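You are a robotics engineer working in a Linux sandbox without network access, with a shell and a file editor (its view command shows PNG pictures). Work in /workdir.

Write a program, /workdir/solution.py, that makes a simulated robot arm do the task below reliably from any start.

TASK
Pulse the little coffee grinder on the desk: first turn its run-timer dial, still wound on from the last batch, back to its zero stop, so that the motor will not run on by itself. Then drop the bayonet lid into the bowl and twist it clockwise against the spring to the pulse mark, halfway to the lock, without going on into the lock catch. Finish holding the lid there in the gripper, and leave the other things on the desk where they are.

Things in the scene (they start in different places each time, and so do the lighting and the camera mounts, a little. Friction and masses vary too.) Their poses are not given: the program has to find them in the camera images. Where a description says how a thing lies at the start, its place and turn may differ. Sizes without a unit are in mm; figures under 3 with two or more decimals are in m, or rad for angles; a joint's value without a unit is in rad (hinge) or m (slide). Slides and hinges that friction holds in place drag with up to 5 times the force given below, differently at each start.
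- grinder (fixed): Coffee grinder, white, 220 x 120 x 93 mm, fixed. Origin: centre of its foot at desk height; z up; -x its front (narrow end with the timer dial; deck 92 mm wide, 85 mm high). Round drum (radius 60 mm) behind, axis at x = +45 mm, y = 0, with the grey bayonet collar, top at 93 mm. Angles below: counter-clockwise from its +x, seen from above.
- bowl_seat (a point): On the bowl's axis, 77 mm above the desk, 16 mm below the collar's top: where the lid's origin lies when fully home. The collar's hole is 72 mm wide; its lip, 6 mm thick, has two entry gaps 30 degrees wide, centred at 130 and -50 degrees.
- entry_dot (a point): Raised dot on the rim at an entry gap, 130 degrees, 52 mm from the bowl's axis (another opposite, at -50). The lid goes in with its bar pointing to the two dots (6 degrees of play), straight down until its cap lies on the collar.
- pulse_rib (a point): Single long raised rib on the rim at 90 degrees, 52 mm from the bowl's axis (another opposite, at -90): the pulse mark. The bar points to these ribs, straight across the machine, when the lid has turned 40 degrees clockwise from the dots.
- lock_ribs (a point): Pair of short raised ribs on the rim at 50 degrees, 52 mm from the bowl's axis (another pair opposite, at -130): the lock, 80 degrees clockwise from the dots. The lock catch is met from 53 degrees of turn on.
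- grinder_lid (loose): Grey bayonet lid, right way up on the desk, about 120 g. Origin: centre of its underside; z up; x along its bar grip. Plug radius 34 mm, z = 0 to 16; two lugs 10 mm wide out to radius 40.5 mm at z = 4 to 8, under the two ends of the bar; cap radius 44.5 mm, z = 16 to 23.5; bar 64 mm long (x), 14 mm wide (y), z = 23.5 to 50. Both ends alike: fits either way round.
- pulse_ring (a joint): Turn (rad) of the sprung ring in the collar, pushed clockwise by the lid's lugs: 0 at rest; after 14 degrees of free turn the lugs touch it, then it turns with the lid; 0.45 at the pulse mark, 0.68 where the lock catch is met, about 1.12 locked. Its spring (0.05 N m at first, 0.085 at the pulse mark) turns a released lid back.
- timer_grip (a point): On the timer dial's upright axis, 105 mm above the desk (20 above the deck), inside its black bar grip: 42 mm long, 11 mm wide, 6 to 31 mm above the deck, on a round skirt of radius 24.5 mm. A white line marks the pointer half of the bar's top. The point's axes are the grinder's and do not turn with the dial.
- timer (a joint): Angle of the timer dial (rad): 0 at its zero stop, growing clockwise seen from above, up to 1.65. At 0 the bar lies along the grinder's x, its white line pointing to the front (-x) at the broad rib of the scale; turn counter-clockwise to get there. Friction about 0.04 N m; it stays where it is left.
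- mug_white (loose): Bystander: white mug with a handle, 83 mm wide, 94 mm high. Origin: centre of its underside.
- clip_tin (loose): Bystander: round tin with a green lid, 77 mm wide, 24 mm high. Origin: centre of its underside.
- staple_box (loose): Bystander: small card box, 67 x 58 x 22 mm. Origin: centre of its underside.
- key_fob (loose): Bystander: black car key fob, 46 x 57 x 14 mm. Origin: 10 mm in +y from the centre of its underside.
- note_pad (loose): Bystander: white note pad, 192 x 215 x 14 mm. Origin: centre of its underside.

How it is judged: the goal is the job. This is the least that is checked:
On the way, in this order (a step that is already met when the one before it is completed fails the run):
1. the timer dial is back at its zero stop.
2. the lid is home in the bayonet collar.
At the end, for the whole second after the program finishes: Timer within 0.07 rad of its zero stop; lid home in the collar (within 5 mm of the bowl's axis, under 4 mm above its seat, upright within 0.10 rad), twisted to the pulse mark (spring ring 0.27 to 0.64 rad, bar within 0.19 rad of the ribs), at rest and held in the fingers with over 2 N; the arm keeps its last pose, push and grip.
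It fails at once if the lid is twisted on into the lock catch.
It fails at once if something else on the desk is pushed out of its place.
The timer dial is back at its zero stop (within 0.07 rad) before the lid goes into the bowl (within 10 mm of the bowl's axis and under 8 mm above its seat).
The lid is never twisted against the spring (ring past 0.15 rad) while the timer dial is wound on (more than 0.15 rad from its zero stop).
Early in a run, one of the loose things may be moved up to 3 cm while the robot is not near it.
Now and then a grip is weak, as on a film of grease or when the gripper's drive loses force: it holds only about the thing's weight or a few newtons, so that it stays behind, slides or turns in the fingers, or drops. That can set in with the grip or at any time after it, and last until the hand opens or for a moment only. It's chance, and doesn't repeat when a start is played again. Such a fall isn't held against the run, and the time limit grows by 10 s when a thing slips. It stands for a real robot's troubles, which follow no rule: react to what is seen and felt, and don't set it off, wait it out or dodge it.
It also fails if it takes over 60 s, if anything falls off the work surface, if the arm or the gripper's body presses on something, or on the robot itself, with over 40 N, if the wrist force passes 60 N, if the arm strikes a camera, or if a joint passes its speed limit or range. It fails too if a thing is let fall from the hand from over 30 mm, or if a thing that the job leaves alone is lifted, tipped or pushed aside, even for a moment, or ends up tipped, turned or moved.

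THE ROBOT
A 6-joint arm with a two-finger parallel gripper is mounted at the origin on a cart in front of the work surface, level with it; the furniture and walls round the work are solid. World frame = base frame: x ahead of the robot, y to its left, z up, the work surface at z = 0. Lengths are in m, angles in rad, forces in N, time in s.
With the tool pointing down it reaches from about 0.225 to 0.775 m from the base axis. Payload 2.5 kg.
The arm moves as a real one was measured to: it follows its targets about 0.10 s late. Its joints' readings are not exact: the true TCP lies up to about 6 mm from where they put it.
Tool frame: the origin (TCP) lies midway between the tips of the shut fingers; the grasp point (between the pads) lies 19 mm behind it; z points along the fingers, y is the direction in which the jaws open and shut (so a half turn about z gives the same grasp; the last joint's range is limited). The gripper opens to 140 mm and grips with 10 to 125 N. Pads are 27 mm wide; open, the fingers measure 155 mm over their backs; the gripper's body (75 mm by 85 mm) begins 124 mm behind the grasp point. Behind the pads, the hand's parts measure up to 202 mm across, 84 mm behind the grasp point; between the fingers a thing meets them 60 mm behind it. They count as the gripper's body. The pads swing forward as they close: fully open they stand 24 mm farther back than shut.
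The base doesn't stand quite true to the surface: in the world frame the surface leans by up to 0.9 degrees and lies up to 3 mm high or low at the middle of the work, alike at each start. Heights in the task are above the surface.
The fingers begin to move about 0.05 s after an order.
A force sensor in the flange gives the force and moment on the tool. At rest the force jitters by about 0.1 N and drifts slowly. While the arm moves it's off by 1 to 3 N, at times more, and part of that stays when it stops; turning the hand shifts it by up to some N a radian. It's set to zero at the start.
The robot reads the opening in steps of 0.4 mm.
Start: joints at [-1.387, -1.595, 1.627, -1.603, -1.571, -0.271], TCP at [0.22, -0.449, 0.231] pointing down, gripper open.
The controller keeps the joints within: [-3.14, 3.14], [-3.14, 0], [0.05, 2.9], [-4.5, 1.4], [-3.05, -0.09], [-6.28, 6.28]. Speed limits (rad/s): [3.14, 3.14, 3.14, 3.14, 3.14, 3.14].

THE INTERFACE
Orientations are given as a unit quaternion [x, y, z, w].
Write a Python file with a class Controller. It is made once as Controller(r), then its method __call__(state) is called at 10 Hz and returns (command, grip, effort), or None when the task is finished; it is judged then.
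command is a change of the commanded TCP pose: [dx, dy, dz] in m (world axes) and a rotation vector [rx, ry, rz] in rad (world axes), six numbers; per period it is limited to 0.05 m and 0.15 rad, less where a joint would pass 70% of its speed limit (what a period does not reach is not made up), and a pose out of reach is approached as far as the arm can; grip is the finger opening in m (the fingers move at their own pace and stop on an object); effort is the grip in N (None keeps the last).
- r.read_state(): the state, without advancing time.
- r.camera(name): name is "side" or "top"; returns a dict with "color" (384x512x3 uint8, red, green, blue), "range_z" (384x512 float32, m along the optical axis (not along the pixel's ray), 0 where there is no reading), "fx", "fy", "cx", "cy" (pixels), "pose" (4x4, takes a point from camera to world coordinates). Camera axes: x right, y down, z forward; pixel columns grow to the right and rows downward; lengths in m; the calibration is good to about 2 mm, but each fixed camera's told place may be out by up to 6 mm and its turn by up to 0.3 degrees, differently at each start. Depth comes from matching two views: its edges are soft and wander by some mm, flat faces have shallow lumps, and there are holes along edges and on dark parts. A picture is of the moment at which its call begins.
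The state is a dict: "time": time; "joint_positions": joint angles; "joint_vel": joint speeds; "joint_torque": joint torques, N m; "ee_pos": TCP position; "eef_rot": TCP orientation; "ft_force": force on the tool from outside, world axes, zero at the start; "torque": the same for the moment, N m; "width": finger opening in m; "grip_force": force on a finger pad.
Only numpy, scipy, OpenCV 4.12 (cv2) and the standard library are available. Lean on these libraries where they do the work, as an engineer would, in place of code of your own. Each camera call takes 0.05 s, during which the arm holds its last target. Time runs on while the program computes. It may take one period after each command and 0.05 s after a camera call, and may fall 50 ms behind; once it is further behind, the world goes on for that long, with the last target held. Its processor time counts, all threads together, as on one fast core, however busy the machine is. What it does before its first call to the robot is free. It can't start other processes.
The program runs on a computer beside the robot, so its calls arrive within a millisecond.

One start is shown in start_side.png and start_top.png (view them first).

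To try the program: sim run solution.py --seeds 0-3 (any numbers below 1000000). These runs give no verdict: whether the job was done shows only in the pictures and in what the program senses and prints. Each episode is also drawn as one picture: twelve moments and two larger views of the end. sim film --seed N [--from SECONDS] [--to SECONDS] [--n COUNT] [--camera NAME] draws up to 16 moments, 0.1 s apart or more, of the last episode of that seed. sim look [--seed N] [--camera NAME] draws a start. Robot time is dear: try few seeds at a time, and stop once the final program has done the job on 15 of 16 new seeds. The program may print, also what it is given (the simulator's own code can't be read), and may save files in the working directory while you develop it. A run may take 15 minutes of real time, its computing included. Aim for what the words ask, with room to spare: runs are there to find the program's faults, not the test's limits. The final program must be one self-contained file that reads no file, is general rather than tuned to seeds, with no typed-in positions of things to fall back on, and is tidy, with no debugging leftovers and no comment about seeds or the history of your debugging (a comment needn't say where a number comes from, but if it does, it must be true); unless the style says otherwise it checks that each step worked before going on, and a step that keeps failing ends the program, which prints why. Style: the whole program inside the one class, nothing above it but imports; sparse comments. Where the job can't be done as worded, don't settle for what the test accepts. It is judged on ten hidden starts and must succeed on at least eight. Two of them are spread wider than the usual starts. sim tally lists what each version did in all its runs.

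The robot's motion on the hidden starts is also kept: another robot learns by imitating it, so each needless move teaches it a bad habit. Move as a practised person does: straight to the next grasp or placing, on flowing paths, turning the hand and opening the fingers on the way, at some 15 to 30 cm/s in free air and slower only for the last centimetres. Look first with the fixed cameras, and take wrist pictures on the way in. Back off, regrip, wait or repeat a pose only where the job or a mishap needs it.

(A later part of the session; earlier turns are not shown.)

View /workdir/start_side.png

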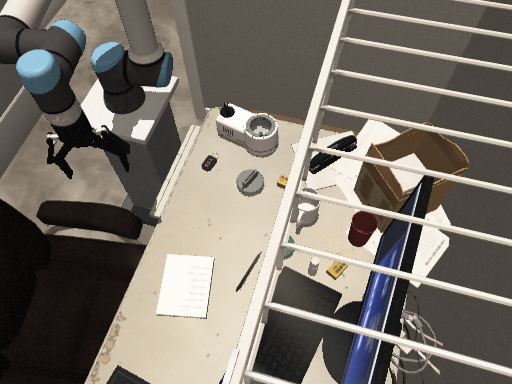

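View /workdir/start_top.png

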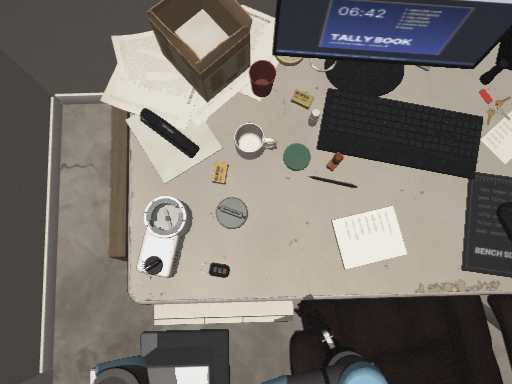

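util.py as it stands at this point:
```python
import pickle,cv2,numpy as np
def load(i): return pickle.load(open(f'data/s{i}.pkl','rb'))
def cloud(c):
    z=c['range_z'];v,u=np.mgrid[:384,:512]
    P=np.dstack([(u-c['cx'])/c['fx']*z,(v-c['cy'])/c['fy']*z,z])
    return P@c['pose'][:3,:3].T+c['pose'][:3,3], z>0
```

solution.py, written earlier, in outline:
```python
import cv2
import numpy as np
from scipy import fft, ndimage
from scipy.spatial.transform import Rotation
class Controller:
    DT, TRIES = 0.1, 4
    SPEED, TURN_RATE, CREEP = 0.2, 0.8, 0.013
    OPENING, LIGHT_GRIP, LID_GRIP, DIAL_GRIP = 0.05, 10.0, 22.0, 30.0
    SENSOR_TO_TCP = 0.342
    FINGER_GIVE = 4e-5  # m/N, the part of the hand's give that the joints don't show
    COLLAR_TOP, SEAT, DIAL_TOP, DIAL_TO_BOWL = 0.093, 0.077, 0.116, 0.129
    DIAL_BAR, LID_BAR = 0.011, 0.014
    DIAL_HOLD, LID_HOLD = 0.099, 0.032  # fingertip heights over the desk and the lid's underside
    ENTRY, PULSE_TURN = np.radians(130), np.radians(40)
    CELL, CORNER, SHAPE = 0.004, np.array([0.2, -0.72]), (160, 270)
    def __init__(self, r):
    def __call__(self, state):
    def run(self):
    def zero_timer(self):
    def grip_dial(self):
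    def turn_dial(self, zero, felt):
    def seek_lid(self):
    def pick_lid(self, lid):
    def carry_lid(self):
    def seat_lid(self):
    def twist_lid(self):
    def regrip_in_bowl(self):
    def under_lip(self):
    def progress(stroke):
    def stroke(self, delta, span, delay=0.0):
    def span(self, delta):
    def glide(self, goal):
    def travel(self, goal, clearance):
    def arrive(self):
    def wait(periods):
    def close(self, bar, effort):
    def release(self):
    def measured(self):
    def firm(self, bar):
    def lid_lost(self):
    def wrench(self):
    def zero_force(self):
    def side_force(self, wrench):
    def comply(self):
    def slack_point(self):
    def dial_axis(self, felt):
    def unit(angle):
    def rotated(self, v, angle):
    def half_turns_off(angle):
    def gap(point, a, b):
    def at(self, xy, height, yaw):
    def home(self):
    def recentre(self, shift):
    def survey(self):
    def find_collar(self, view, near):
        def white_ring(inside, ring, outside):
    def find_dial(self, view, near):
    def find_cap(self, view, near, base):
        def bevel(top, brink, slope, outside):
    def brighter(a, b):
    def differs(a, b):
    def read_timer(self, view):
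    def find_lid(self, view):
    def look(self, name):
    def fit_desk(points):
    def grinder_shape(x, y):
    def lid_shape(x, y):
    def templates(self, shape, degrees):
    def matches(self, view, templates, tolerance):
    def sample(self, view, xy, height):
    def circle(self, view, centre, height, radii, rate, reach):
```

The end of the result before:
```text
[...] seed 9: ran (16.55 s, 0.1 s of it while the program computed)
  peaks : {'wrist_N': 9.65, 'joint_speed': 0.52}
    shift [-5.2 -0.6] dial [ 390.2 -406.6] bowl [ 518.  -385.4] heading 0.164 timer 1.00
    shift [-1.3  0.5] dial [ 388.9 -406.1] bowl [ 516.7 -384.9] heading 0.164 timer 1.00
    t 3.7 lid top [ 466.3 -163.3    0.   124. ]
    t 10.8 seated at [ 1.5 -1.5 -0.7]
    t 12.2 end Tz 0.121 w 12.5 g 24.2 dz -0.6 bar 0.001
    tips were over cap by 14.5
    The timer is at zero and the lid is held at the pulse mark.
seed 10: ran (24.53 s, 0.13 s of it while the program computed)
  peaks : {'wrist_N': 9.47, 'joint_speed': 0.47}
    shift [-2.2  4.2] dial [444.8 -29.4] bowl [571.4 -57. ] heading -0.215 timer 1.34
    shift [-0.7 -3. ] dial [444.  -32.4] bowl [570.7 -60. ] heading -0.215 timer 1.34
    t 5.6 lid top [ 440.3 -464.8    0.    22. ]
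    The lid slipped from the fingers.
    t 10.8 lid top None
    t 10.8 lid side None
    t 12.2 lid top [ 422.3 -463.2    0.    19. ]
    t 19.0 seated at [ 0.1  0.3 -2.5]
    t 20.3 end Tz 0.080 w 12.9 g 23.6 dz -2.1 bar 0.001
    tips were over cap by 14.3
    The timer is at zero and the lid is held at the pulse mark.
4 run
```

```bash
cd /workdir; grep -E 'close|carry' logs/s2.txt | awk '{printf "%s:%s/%s ",$1,$(NF-2),$NF}'; echo;  grep -E 'seat_lid|twist' logs/s2.txt | sed -n 7,58p | sed 's/twist_lid.twist_lid//;s/  */ /g'; echo; awk '$1>8.4 && $1<12.5' logs/s10.txt | sed 's/  */ /g'; sim film --seed 10 --from 8.5 --to 14.5 --n 12 --camera top
```

```text
8.35:49.9/0.0 8.45:40.1/0.0 8.55:15.1/0.0 8.65:12.9/23.2 8.75:12.9/22.9 8.85:13.2/16.9 8.95:12.1/29.0 9.05:12.1/29.0 9.15:12.1/29.0 9.25:12.1/29.0 9.35:12.1/29.0 9.45:12.1/29.0 9.55:12.1/29.0 9.65:12.1/29.0 9.75:12.1/29.0 9.85:12.1/29.0 9.95:12.1/29.0 10.05:12.1/29.1 10.15:12.1/29.1 10.25:12.1/29.1 10.35:12.1/29.1 10.45:12.1/29.1 10.55:12.1/29.1 10.65:12.1/29.1 10.75:12.1/29.1 10.85:12.1/29.1 10.95:12.1/29.1 11.05:12.1/29.1 11.15:12.1/29.1 11.25:12.1/29.1 11.35:12.1/29.1 11.45:12.1/29.0 13.85:49.9/0.0 13.95:40.1/0.0 14.05:15.1/0.0 
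12.15 seat_lid cmd [556. -45.3 123. ] 2.022 p [555.9 -45.3 125.4] 2.022 F [ 0.2 0.4 -0. ] T [0.007 0.015 0.009] w 12.1 g 29.1
12.25 seat_lid cmd [556. -45.3 121.7] 2.022 p [555.9 -45.3 124.1] 2.022 F [ 0.4 0. -0.1] T [-0.011 0.003 0.012] w 12.1 g 29.1
12.35 seat_lid cmd [556. -45.3 120.4] 2.022 p [555.9 -45.3 122.8] 2.022 F [ 0.4 -0.1 0.2] T [ 0.001 0.016 -0.009] w 12.1 g 29.1
12.45 seat_lid cmd [556. -45.3 119.1] 2.022 p [555.9 -45.3 121.5] 2.022 F [ 0.1 -0. 0. ] T [ 0.005 -0.005 0.018] w 12.1 g 29.1
12.55 seat_lid cmd [556. -45.3 117.8] 2.022 p [555.9 -45.3 120.2] 2.022 F [ 0.1 -0.4 -0.2] T [0.004 0.022 0.017] w 12.1 g 29.1
12.65 seat_lid cmd [556. -45.3 116.5] 2.022 p [555.9 -45.3 118.9] 2.022 F [-0.2 -0.2 0.2] T [0.001 0. 0.006] w 12.1 g 29.1
12.75 seat_lid cmd [556. -45.3 117.6] 2.022 p [556. -45.3 117.6] 2.022 F [ 0.5 -0.4 3.8] T [-0.068 0.025 0.021] w 12.1 g 29.4
12.85 /regrip_in_bowl/release/wait cmd [556. -45.3 117.6] 2.022 p [556.1 -45.4 117.3] 2.022 F [-1.2 -0. 6.7] T [0.14 0.518 0.044] w 12.1 g 29.6
12.95 /regrip_in_bowl/release/wait cmd [556. -45.3 117.6] 2.022 p [556. -45.3 117.6] 2.022 F [ 0.1 -0.3 1. ] T [0.019 0.002 0.008] w 21.9 g 0.0
13.05 /regrip_in_bowl/release/wait cmd [556. -45.3 117.6] 2.022 p [556. -45.3 117.6] 2.022 F [0. 0.1 1. ] T [0.005 0.016 0.006] w 46.9 g 0.0
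13.15 /regrip_in_bowl/arrive cmd [556. -45.3 116.8] 2.022 p [556. -45.3 117.6] 2.022 F [0.1 0. 0.9] T [0.004 0.006 0.006] w 49.9 g 0.0
13.25 /regrip_in_bowl/arrive cmd [556. -45.3 115. ] 2.022 p [556. -45.3 117.4] 2.022 F [-0.2 0.2 1.3] T [ 0.005 0.01 -0.002] w 49.9 g 0.0
13.35 /regrip_in_bowl/arrive cmd [556. -45.3 113.2] 2.022 p [556. -45.3 116.5] 2.022 F [-0. -0.1 0.6] T [ 0.011 0.01 -0.004] w 49.9 g 0.0
13.45 /regrip_in_bowl/arrive cmd [556. -45.3 112.1] 2.022 p [556. -45.3 114.8] 2.022 F [-0.5 -0.2 1. ] T [-0.008 0.014 0.012] w 49.9 g 0.0
13.55 /regrip_in_bowl/arrive cmd [556. -45.3 112.1] 2.022 p [556. -45.3 113.2] 2.022 F [-0.3 0.1 0.8] T [0.013 0.007 0. ] w 49.9 g 0.0
13.65 /regrip_in_bowl/arrive cmd [556. -45.3 112.1] 2.022 p [556. -45.3 112.3] 2.022 F [0.3 0.2 1. ] T [-0.001 0.01 0.017] w 49.9 g 0.0
13.75 /regrip_in_bowl/arrive cmd [556. -45.3 112.1] 2.022 p [556. -45.3 112.1] 2.022 F [0.2 0.3 1. ] T [-0.007 0.009 0.009] w 49.9 g 0.0
13.85 /regrip_in_bowl/close cmd [556. -45.3 112.1] 2.022 p [556. -45.3 112.1] 2.022 F [0. 0. 0.] T [0. 0. 0.] w 49.9 g 0.0
13.95 /regrip_in_bowl/close cmd [556. -45.3 112.1] 2.022 p [556. -45.3 112.1] 2.022 F [ 0.1 0.2 -0.3] T [-0.001 0.009 -0.013] w 40.1 g 0.0
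14.05 /regrip_in_bowl/close cmd [556. -45.3 112.1] 2.022 p [556. -45.3 112.1] 2.022 F [0.4 0.2 0. ] T [-0.002 0.013 -0.004] w 15.1 g 0.0
14.15 cmd [556. -45.3 112.1] 2.006 p [556.1 -45.3 112.3] 2.022 F [0.5 0.3 1.5] T [ 0.012 -0.067 -0.011] w 12.5 g 23.5
14.25 cmd [556. -45.3 112.1] 1.961 p [556.1 -45.4 112.3] 2.018 F [ 0.5 -0.3 1.4] T [-0.214 -0.034 0.017] w 12.5 g 23.5
14.35 cmd [556. -45.3 112.1] 1.895 p [556.1 -45.4 112.3] 1.996 F [-0.1 -0.8 1.5] T [-0.266 0.041 0.011] w 12.5 g 23.5
14.45 cmd [556. -45.3 112.1] 1.812 p [556.1 -45.5 112.3] 1.950 F [ 0.1 -0.5 1.7] T [-0.29 0.031 0.02 ] w 12.5 g 23.5
14.55 cmd [556. -45.3 112.1] 1.721 p [556.1 -45.5 112.3] 1.882 F [-0.3 -0.2 1.4] T [-0.309 0.009 0.013] w 12.5 g 23.6
14.65 cmd [556. -45.3 112.1] 1.626 p [556.2 -45.5 112.4] 1.800 F [1.7 0. 2.2] T [-0.317 -0.515 0.085] w 12.5 g 23.6
14.75 cmd [556.1 -45.4 112.1] 1.534 p [556.4 -45.5 112.4] 1.709 F [ 2.6 -0.2 2.2] T [-0.333 -0.679 0.082] w 12.5 g 23.5
14.85 cmd [556.2 -45.4 112.1] 1.451 p [556.4 -45.5 112.4] 1.616 F [2.4 0.2 1.7] T [-0.342 -0.635 0.087] w 12.5 g 23.6
14.95 cmd [556.2 -45.4 112.1] 1.385 p [556.5 -45.5 112.5] 1.527 F [ 1.6 -0.3 2.6] T [-0.334 -0.499 0.088] w 12.5 g 23.6
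15.05 cmd [556.2 -45.4 112.1] 1.340 p [556.5 -45.6 112.5] 1.447 F [2. 0.4 3. ] T [-0.328 -0.373 0.084] w 12.5 g 23.7
15.15 cmd [556.2 -45.4 112.1] 1.324 p [556.5 -45.6 112.5] 1.384 F [1.8 0.6 3.4] T [-0.325 -0.292 0.096] w 12.5 g 23.7
15.25 cmd [556.2 -45.5 112.1] 1.324 p [556.5 -45.6 112.5] 1.344 F [1.7 0.6 2.8] T [-0.332 -0.24 0.095] w 12.5 g 23.7
15.35 cmd [556.2 -45.5 112.1] 1.324 p [556.5 -45.7 112.5] 1.328 F [1.6 0.7 3. ] T [-0.335 -0.202 0.092] w 12.5 g 23.7
15.45 /under_lip/wait cmd [556.2 -45.5 113.1] 1.324 p [556.5 -45.7 112.5] 1.325 F [2.1 0.5 3.5] T [-0.339 -0.202 0.109] w 12.5 g 23.7
15.55 /under_lip/wait cmd [556.2 -45.5 113.1] 1.324 p [556.4 -45.6 112.6] 1.324 F [1.9 0.3 0.6] T [-0.419 -0.245 0.076] w 12.5 g 23.4
15.65 /under_lip/wait cmd [556.2 -45.5 113.1] 1.324 p [556.3 -45.5 113. ] 1.324 F [ 2.3 0.7 -1.6] T [-0.24 -0.477 0.055] w 12.5 g 23.2
15.75 /under_lip cmd [556.2 -45.5 113.9] 1.324 p [556.4 -45.6 113.1] 1.324 F [-0. 0. 0.] T [0. 0. 0.] w 12.5 g 23.2
15.85 /under_lip cmd [556.2 -45.5 114.7] 1.324 p [556.3 -45.5 113.3] 1.324 F [0.1 0.2 0. ] T [ 0.058 -0.042 0.014] w 12.5 g 23.2
15.95 /under_lip cmd [556.2 -45.5 115.5] 1.324 p [556.3 -45.5 114. ] 1.324 F [ 1. 0.8 -2.3] T [ 0.244 -0.224 -0.017] w 12.5 g 23.0
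16.05 /under_lip/wait cmd [556.2 -45.5 112.6] 1.324 p [556.2 -45.3 114.4] 1.324 F [ 2.9 1.5 -8.5] T [ 0.249 -0.939 -0.08 ] w 12.5 g 22.4
16.15 /under_lip/wait cmd [556.2 -45.5 112.6] 1.324 p [556.3 -45.4 114.1] 1.324 F [ 0.9 0.2 -1.9] T [ 0.008 -0.24 -0.033] w 12.5 g 23.1
16.25 /under_lip/wait cmd [556.2 -45.5 112.6] 1.324 p [556.3 -45.5 112.9] 1.324 F [0. 0.1 0.9] T [ 0.142 0.15 -0.011] w 12.5 g 23.4
16.35 twist_lid/arrive cmd [556.2 -45.5 112.6] 1.349 p [556.4 -45.5 112.7] 1.324 F [-0.3 0.5 3. ] T [ 0.292 0.404 -0.02 ] w 12.5 g 23.6
16.45 twist_lid/arrive cmd [556.2 -45.5 112.6] 1.417 p [556.4 -45.5 112.7] 1.331 F [-0.4 0.7 2.6] T [ 0.307 0.37 -0.027] w 12.5 g 23.6
16.55 twist_lid/arrive cmd [556.2 -45.5 112.6] 1.515 p [556.4 -45.5 112.7] 1.365 F [-0.4 0.3 2.7] T [ 0.318 0.353 -0.036] w 12.5 g 23.6
16.65 twist_lid/arrive cmd [556.2 -45.5 112.6] 1.630 p [556.4 -45.5 112.7] 1.434 F [-0.4 0.3 2.4] T [ 0.332 0.346 -0.041] w 12.5 g 23.5
16.75 twist_lid/arrive cmd [556.2 -45.5 112.6] 1.749 p [556.4 -45.4 112.7] 1.531 F [-1.5 0.1 2.6] T [ 0.332 0.302 -0.049] w 12.5 g 23.5
16.85 twist_lid/arrive cmd [556.2 -45.5 112.6] 1.860 p [556.4 -45.4 112.7] 1.644 F [-0.8 0. 1.9] T [ 0.363 0.309 -0.032] w 12.5 g 23.5
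16.95 twist_lid/arrive cmd [556.2 -45.5 112.6] 1.951 p [556.4 -45.4 112.6] 1.760 F [-0.7 0. 1.7] T [ 0.382 0.272 -0.043] w 12.5 g 23.4
17.05 twist_lid/arrive cmd [556.2 -45.5 112.6] 2.008 p [556.2 -45.4 112.5] 1.867 F [-2.2 0.3 2. ] T [ 0.365 0.671 -0.062] w 12.5 g 23.5
17.15 twist_lid/arrive cmd [556.2 -45.5 112.6] 2.022 p [556.2 -45.4 112.5] 1.951 F [-3.1 0.1 1.1] T [ 0.341 0.647 -0.075] w 12.5 g 23.4
17.25 twist_lid/arrive cmd [556.2 -45.5 112.6] 2.022 p [556.2 -45.4 112.5] 2.002 F [-2.3 -0.1 1.2] T [ 0.343 0.639 -0.063] w 12.5 g 23.4

 8.48 pick_lid/arrive cmd [ 440.3 -464.8 29.6] 0.384 p [ 440.2 -464.7 32.4] 0.384 F [ 1.4 -4.1 -0.2] T [0.049 0.021 0.129] w 49.9 g 0.0
 8.58 pick_lid/arrive cmd [ 440.3 -464.8 29.6] 0.384 p [ 440.2 -464.7 30.2] 0.384 F [ 1.1 -4.1 -0.2] T [0.037 0.007 0.121] w 49.9 g 0.0
 8.68 pick_lid/arrive cmd [ 440.3 -464.8 29.6] 0.384 p [ 440.2 -464.8 29.7] 0.384 F [ 1. -4.1 -0.1] T [0.029 0.007 0.129] w 49.9 g 0.0
 8.78 pick_lid/close cmd [ 440.3 -464.8 29.6] 0.384 p [ 440.3 -464.8 29.7] 0.384 F [ 1.1 -4.2 0.1] T [ 0.035 -0.004 0.131] w 49.9 g 0.0
 8.88 pick_lid/close cmd [ 440.3 -464.8 29.6] 0.384 p [ 440.3 -464.8 29.7] 0.384 F [ 0.9 -4.1 0.2] T [0.025 0.012 0.127] w 40.1 g 0.0
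 8.98 pick_lid/close cmd [ 440.3 -464.8 29.6] 0.384 p [ 440.3 -464.8 29.7] 0.384 F [ 1.5 -7.3 1.4] T [-0.486 -0.044 0.131] w 15.1 g 0.0
 9.08 carry_lid cmd [ 440.3 -464.8 34.6] 0.384 p [ 440.3 -464.9 29.8] 0.384 F [ 0. -0. 0.] T [0. 0. 0.] w 12.9 g 23.7
 9.18 carry_lid cmd [ 440.3 -464.8 47.6] 0.384 p [ 440.2 -464.6 30.8] 0.384 F [-0.1 0.4 -4.1] T [ 0.072 0.068 -0.002] w 12.9 g 23.4
 9.28 carry_lid cmd [ 440.3 -464.8 66.2] 0.384 p [ 440. -464.5 36.8] 0.384 F [-0.3 0.7 -5.2] T [ 0.092 0.03 -0.002] w 12.9 g 18.3
 9.38 carry_lid cmd [ 440.3 -464.6 87.7] 0.383 p [ 440.1 -464.6 50.1] 0.384 F [-0.6 -0.5 -4.4] T [ 0.072 0.026 -0.001] w 13.2 g 12.8
 9.48 carry_lid cmd [ 441.6 -460.6 109.5] 0.369 p [ 440.3 -464.7 68.7] 0.384 F [-0.4 -1.5 -4.8] T [0.078 0.03 0.007] w 13.2 g 12.1
 9.58 carry_lid cmd [ 444.4 -451.8 129.1] 0.337 p [ 440.7 -463.7 89.9] 0.379 F [-0.7 -0.3 -3.8] T [ 0.006 0.029 -0.002] w 13.2 g 10.0
 9.68 release/wait cmd [ 444.4 -451.8 129.1] 0.337 p [ 442.3 -459.1 111.3] 0.362 F [-0.5 0.7 -2.4] T [-0.018 0.04 -0.013] w 0.4 g 0.0
 9.78 release/wait cmd [ 444.4 -451.8 129.1] 0.337 p [ 444.5 -453.6 126.8] 0.342 F [-0.3 0.4 -0.2] T [ 0.179 -0.042 -0.018] w 9.8 g 0.0
 9.88 release/wait cmd [ 444.4 -451.8 129.1] 0.337 p [ 444.6 -452.1 129.2] 0.338 F [-0.8 0.4 -2.2] T [ 0.092 0.016 -0.039] w 34.8 g 0.0
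 9.98 arrive cmd [ 444.4 -451.8 132.1] 0.337 p [ 444.5 -451.9 129.2] 0.337 F [-0.6 0.3 -2.4] T [ 0.048 0.017 -0.007] w 49.9 g 0.0
10.08 arrive cmd [ 444.4 -451.8 139.5] 0.337 p [ 444.4 -451.8 129.8] 0.337 F [-0.9 -0. -2.7] T [ 0.068 0.013 -0.031] w 49.9 g 0.0
10.18 arrive cmd [ 444.4 -451.8 149.1] 0.337 p [ 444.4 -451.7 133.4] 0.337 F [-0.8 0.2 -3. ] T [ 0.059 0.015 -0.017] w 49.9 g 0.0
10.28 arrive cmd [ 444.4 -451.8 158.8] 0.337 p [ 444.4 -451.8 140.8] 0.337 F [-0.6 0.4 -2.5] T [ 0.057 0.006 -0.022] w 49.9 g 0.0
10.38 arrive cmd [ 444.4 -451.8 166.2] 0.337 p [ 444.4 -451.9 150.2] 0.337 F [ 0.4 0.3 -2.6] T [ 0.065 0.015 -0.025] w 49.9 g 0.0
10.48 arrive cmd [ 444.4 -451.8 169.1] 0.337 p [ 444.5 -451.9 159.3] 0.337 F [ 0.3 -0.3 -2.6] T [ 0.063 0.018 -0.016] w 49.9 g 0.0
10.58 arrive cmd [ 444.4 -451.8 169.1] 0.337 p [ 444.5 -452. 166. ] 0.337 F [-0.1 0.3 -2.3] T [ 0.064 0.01 -0. ] w 49.9 g 0.0
10.68 arrive cmd [ 444.4 -451.8 169.1] 0.337 p [ 444.5 -452. 168.8] 0.337 F [-0.6 0.2 -2.3] T [ 0.066 0.006 -0.012] w 49.9 g 0.0
10.78 seek_lid/arrive cmd [ 444.4 -451.8 172.1] 0.337 p [ 444.5 -451.9 169.1] 0.337 F [-0.1 0.2 -2.3] T [ 0.053 0.023 -0.008] w 49.9 g 0.0
10.98 seek_lid/arrive cmd [ 444.4 -451.8 179.1] 0.337 p [ 444.4 -451.8 169.8] 0.337 F [-0.1 0.7 -2.8] T [ 0.06 0.036 -0.009] w 49.9 g 0.0
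11.08 seek_lid/arrive cmd [ 441.1 -451.8 187.5] 0.337 p [ 444.4 -451.7 173.3] 0.337 F [-0.4 0.2 -3. ] T [ 0.053 0.013 -0.008] w 49.9 g 0.0
11.18 seek_lid/arrive cmd [ 427.9 -451.8 194.5] 0.337 p [ 443.5 -451.8 180.2] 0.337 F [ 0.1 -0. -2.8] T [ 0.08 -0.043 0.004] w 49.9 g 0.0
11.28 seek_lid/arrive cmd [ 407.3 -451.8 197.4] 0.337 p [ 438.2 -451.9 188. ] 0.337 F [ 1. -0. -2.2] T [ 0.053 -0.11 -0.002] w 49.9 g 0.0
11.38 seek_lid/arrive cmd [ 382.2 -451.8 197.4] 0.337 p [ 424.5 -452. 194.2] 0.337 F [ 0.9 0.1 -1.7] T [ 0.051 -0.08 0.017] w 49.9 g 0.0
11.48 seek_lid/arrive cmd [ 355.5 -451.8 197.4] 0.337 p [ 403.8 -452.1 197. ] 0.337 F [ 0.8 -0.1 -2. ] T [ 0.034 -0.051 0.008] w 49.9 g 0.0
11.58 seek_lid/arrive cmd [ 330.1 -451.8 197.4] 0.337 p [ 378.9 -452.1 197.5] 0.337 F [ 0.7 -0.3 -1.5] T [0.046 0.001 0.007] w 49.9 g 0.0
11.68 seek_lid/arrive cmd [ 308.8 -451.8 197.4] 0.337 p [ 352.8 -452.2 197.6] 0.337 F [-0.8 -0.1 -2.7] T [0.055 0.037 0.026] w 49.9 g 0.0
11.78 seek_lid/arrive cmd [ 294.5 -451.8 197.4] 0.337 p [ 328.2 -452.1 197.6] 0.337 F [-0. 1.5 -1.6] T [0.065 0.101 0.009] w 49.9 g 0.0
11.88 seek_lid/arrive cmd [ 290. -451.8 197.4] 0.337 p [ 308.2 -452. 197.6] 0.337 F [-0.7 0.6 -2.3] T [0.045 0.135 0. ] w 49.9 g 0.0
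11.98 seek_lid/arrive cmd [ 290. -451.8 197.4] 0.337 p [ 295.4 -452. 197.5] 0.336 F [-0.2 0.6 -2.3] T [0.042 0.179 0.014] w 49.9 g 0.0
12.08 seek_lid/arrive cmd [ 290. -451.8 197.4] 0.337 p [ 290.7 -451.9 197.6] 0.336 F [-0. 0.7 -2. ] T [0.044 0.11 0.017] w 49.9 g 0.0
12.18 pick_lid/arrive cmd [ 295.2 -452.3 194.9] 0.337 p [ 290. -451.9 197.5] 0.337 F [ 0.2 0.3 -2.2] T [0.041 0.042 0.015] w 49.9 g 0.0
12.33 pick_lid/arrive cmd [ 308.8 -453.5 188.3] 0.336 p [ 291.3 -452. 196.9] 0.337 F [-0.5 0.1 -1.7] T [0.041 0.095 0.002] w 49.9 g 0.0
12.43 pick_lid/arrive cmd [ 328.4 -455.1 178.9] 0.335 p [ 298. -452.8 193.7] 0.336 F [-1.8 0.1 -0.8] T [ 0.051 0.149 -0.031] w 49.9 g 0.0
picture: /workdir/pics/part_0_10.png
```

View /workdir/pics/part_0_10.png

```bash
cd /workdir; sim tally; cat > v2.py <<'E'
from util import *; import solution
s=solution.Controller(None)
vs,s.desks,s.shifts=pickle.load(open('logs/s10.pkl','rb'))
for v in vs[2:]:
    print(v['name'],v['t'],[(m[0].round(3),round(m[1],3),round(float(s.find_cap(v,m[0],m[1] if m[1]>.007 else 0)[1]),2)) for m in s.matches(v,s.lid_templates,.011)])
cv2.imwrite('pics/z.png',np.hstack([v['color'][...,::-1] for v in vs[3:6]]))
vs,s.desks,s.shifts=pickle.load(open('logs/s2.pkl','rb'))
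for v in vs:
    print(v['name'],v['t'],[(m[0].round(3),round(m[1],3),round(float(s.find_cap(v,m[0],m[1] if m[1]>.007 else 0)[1]),2)) for m in s.matches(v,s.lid_templates,.008)])
E
python3 v2.py
```

View /workdir/pics/z.png

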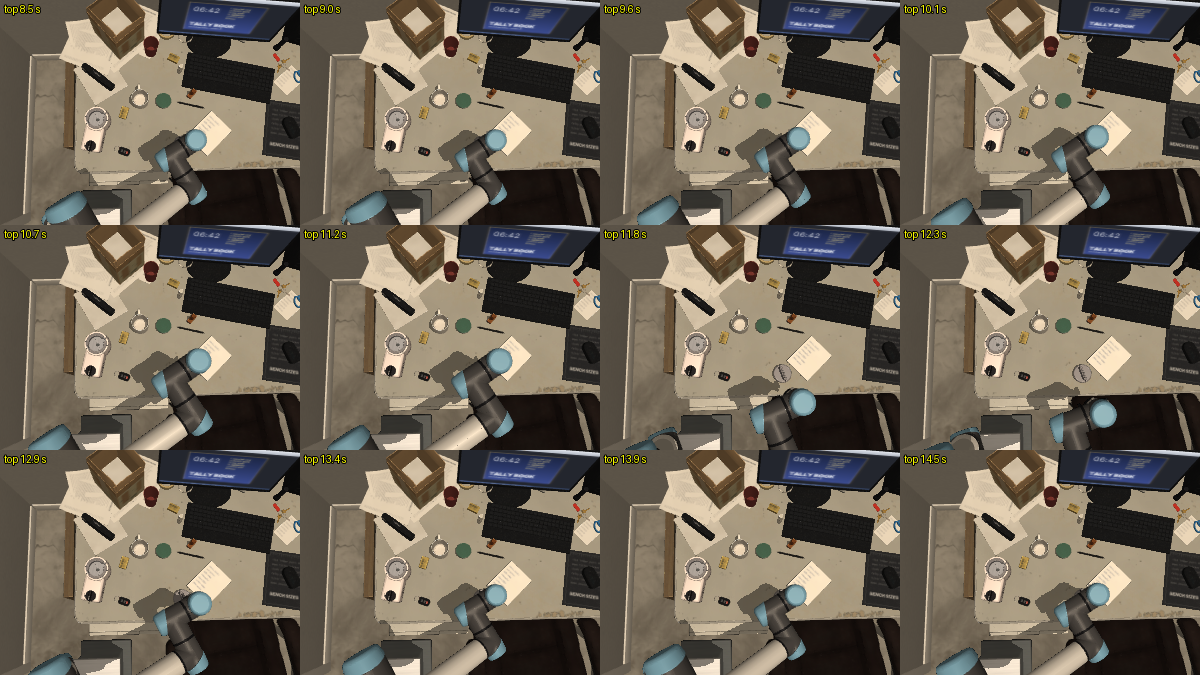

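```text
version 1, grab.py: 2 runs, on seeds 0-1; peak wrist force 0 N, highest fall 0 mm, largest shift of a thing to be left alone 0 mm
version 2, grab.py: 10 runs, on seeds 2-11; peak wrist force 0 N, highest fall 0 mm, largest shift of a thing to be left alone 0 mm
version 3, exp.py: 1 runs, on seeds 11; peak wrist force 24 N, highest fall 0 mm, largest shift of a thing to be left alone 0 mm
version 4, dev.py: 1 runs, on seeds 11; peak wrist force 19 N, highest fall 0 mm, largest shift of a thing to be left alone 0 mm
version 5, dev.py: 8 runs, on seeds 0-7; peak wrist force 27 N, highest fall 0 mm, largest shift of a thing to be left alone 0 mm
version 6, dev.py: 3 runs, on seeds 2,4-5; peak wrist force 27 N, highest fall 0 mm, largest shift of a thing to be left alone 0 mm
version 7, dev.py: 4 runs, on seeds 2,8-10; peak wrist force 27 N, highest fall 26 mm, largest shift of a thing to be left alone 0 mm
The program as it stands hasn't run.
top 5.6333 [(array([ 0.444, -0.472]), -0.0, 1.02), (array([ 0.772, -0.716]), -0.006, 0.38), (array([ 0.772, -0.632]), -0.01, 0.29), (array([ 0.828, -0.532]), -0.007, 0.45), (array([ 0.828, -0.592]), -0.008, 0.34)]
top 10.7833 [(array([ 0.456, -0.032]), 0.06, 0.43), (array([ 0.776, -0.628]), -0.007, 0.33), (array([ 0.76 , -0.712]), -0.007, 0.32), (array([ 0.828, -0.596]), -0.005, 0.37), (array([ 0.66 , -0.384]), -0.012, 0.56)]
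side 10.7833 [(array([ 0.752, -0.592]), -0.011, 0.43), (array([ 0.452, -0.028]), 0.061, 0.35), (array([ 0.832, -0.548]), -0.006, 0.36), (array([ 0.788, -0.532]), -0.01, 0.35), (array([ 0.748, -0.716]), -0.011, 0.3)]
top 12.1833 [(array([ 0.424, -0.468]), 0.0, 0.96), (array([ 0.46 , -0.032]), 0.058, 0.44), (array([ 0.832, -0.528]), -0.006, 0.45), (array([ 0.776, -0.6  ]), -0.007, 0.3), (array([ 0.812, -0.708]), -0.003, 0.43)]
top 0.0 [(array([ 0.564, -0.348]), 0.0, 0.85), (array([ 0.452, -0.02 ]), 0.061, 0.47)]
side 0.0 [(array([ 0.556, -0.34 ]), -0.0, 0.52), (array([ 0.448, -0.008]), 0.058, 0.45)]
top 5.6 [(array([ 0.584, -0.34 ]), 0.001, 0.92), (array([ 0.72, -0.38]), -0.012, 0.78)]
```

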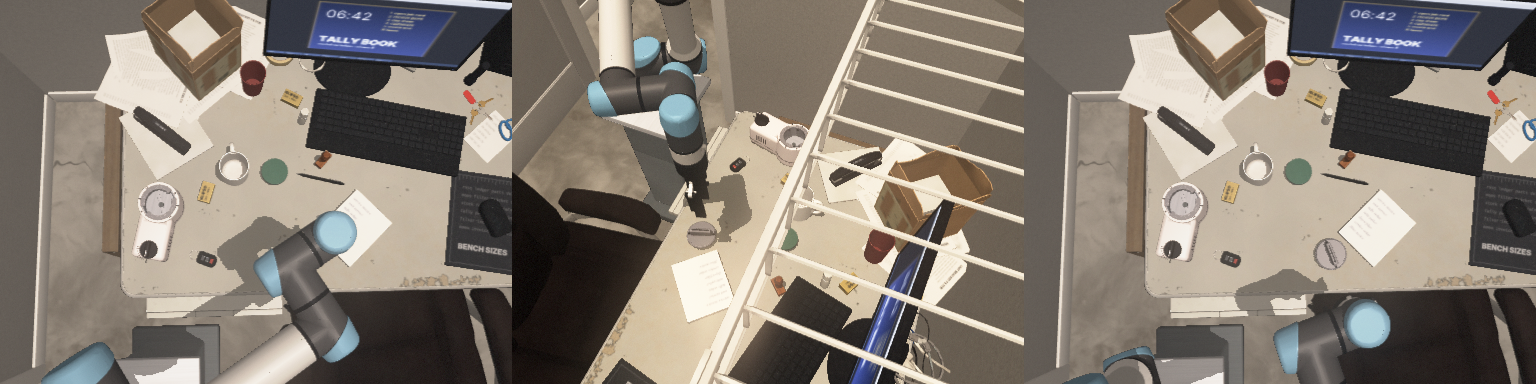

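```bash
cd /workdir; cat > ed.py <<'E'
class F:
    def __init__(s,p): s.p=p; s.t=open(p).read()
    def rep(s,a,b):
        assert s.t.count(a)==1,(s.t.count(a),a); s.t=s.t.replace(a,b)
    def between(s,a,b,new):
        i=s.t.index(a);j=s.t.index(b,i);s.t=s.t[:i]+new+s.t[j:]
    def save(s): open(s.p,'w').write(s.t)
E
cat > v2.py <<'E'
from util import *; import solution
class R:
    def camera(s,n): return s.d[n][0]
r=R(); s=solution.Controller(r)
for i in range(12):
    r.d=load(i);s.desks={};s.shifts={};s.survey()
    for n in('top','side'):
        v=s.look(n);o=[]
        for c,b,y in s.matches(v,s.lid_templates,.011):
            b0=b;b=b if b>.007 else 0;c,sc=s.find_cap(v,c,b)
            rows=s.strips(v,c,b+.05,y+np.radians(np.arange(-30,31)),np.linspace(-.024,.024,17),np.linspace(-.012,.012,25));e=(np.diff(rows)**2).sum(1)
            if sc>.5:o.append('b%.0f s%.2f e%.3f ratio %.1f'%(b0*1e3,sc,e.max(),e.max()/np.median(e)))
        print(i,n,o)
E
python3 v2.py
```

```text
0 top ['b-1 s1.04 e0.231 ratio 21.5']
0 side ['b1 s0.91 e0.262 ratio 11.8']
1 top ['b-0 s0.93 e0.238 ratio 19.6']
1 side ['b2 s0.77 e0.195 ratio 11.7']
2 top ['b0 s0.85 e0.202 ratio 22.6', 'b-11 s0.78 e0.000 ratio 2.4']
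2 side ['b0 s0.52 e0.142 ratio 3.1', 'b-9 s0.51 e0.007 ratio 2.0']
3 top ['b0 s1.14 e0.385 ratio 23.2']
3 side ['b-0 s0.90 e0.426 ratio 14.8']
4 top ['b-5 s1.05 e0.400 ratio 22.9', 'b-6 s0.53 e0.022 ratio 5.9']
4 side ['b-1 s0.93 e0.314 ratio 19.6']
5 top ['b-1 s1.17 e0.319 ratio 21.0', 'b-8 s0.51 e0.004 ratio 3.9', 'b-10 s0.63 e0.000 ratio 1.5']
5 side ['b1 s0.76 e0.192 ratio 5.5', 'b-8 s0.51 e0.011 ratio 2.7']
6 top ['b-0 s1.10 e0.152 ratio 15.1', 'b-11 s0.64 e0.000 ratio 2.1']
6 side ['b0 s0.86 e0.405 ratio 19.6']
7 top ['b-1 s1.11 e0.298 ratio 26.0']
7 side ['b-0 s0.85 e0.173 ratio 8.3', 'b-10 s0.56 e0.007 ratio 2.4']
8 top ['b1 s1.19 e0.343 ratio 22.3', 'b-12 s0.51 e0.004 ratio 3.1']
8 side ['b1 s0.87 e0.267 ratio 11.8']
9 top ['b2 s1.05 e0.299 ratio 21.3', 'b-5 s0.51 e0.004 ratio 2.1']
9 side ['b0 s0.79 e0.221 ratio 9.3']
10 top ['b1 s0.97 e0.143 ratio 11.4']
10 side ['b3 s0.71 e0.070 ratio 13.6']
11 top ['b0 s0.90 e0.230 ratio 15.6', 'b-10 s0.52 e0.000 ratio 3.2']
11 side ['b2 s0.68 e0.127 ratio 8.6']
```

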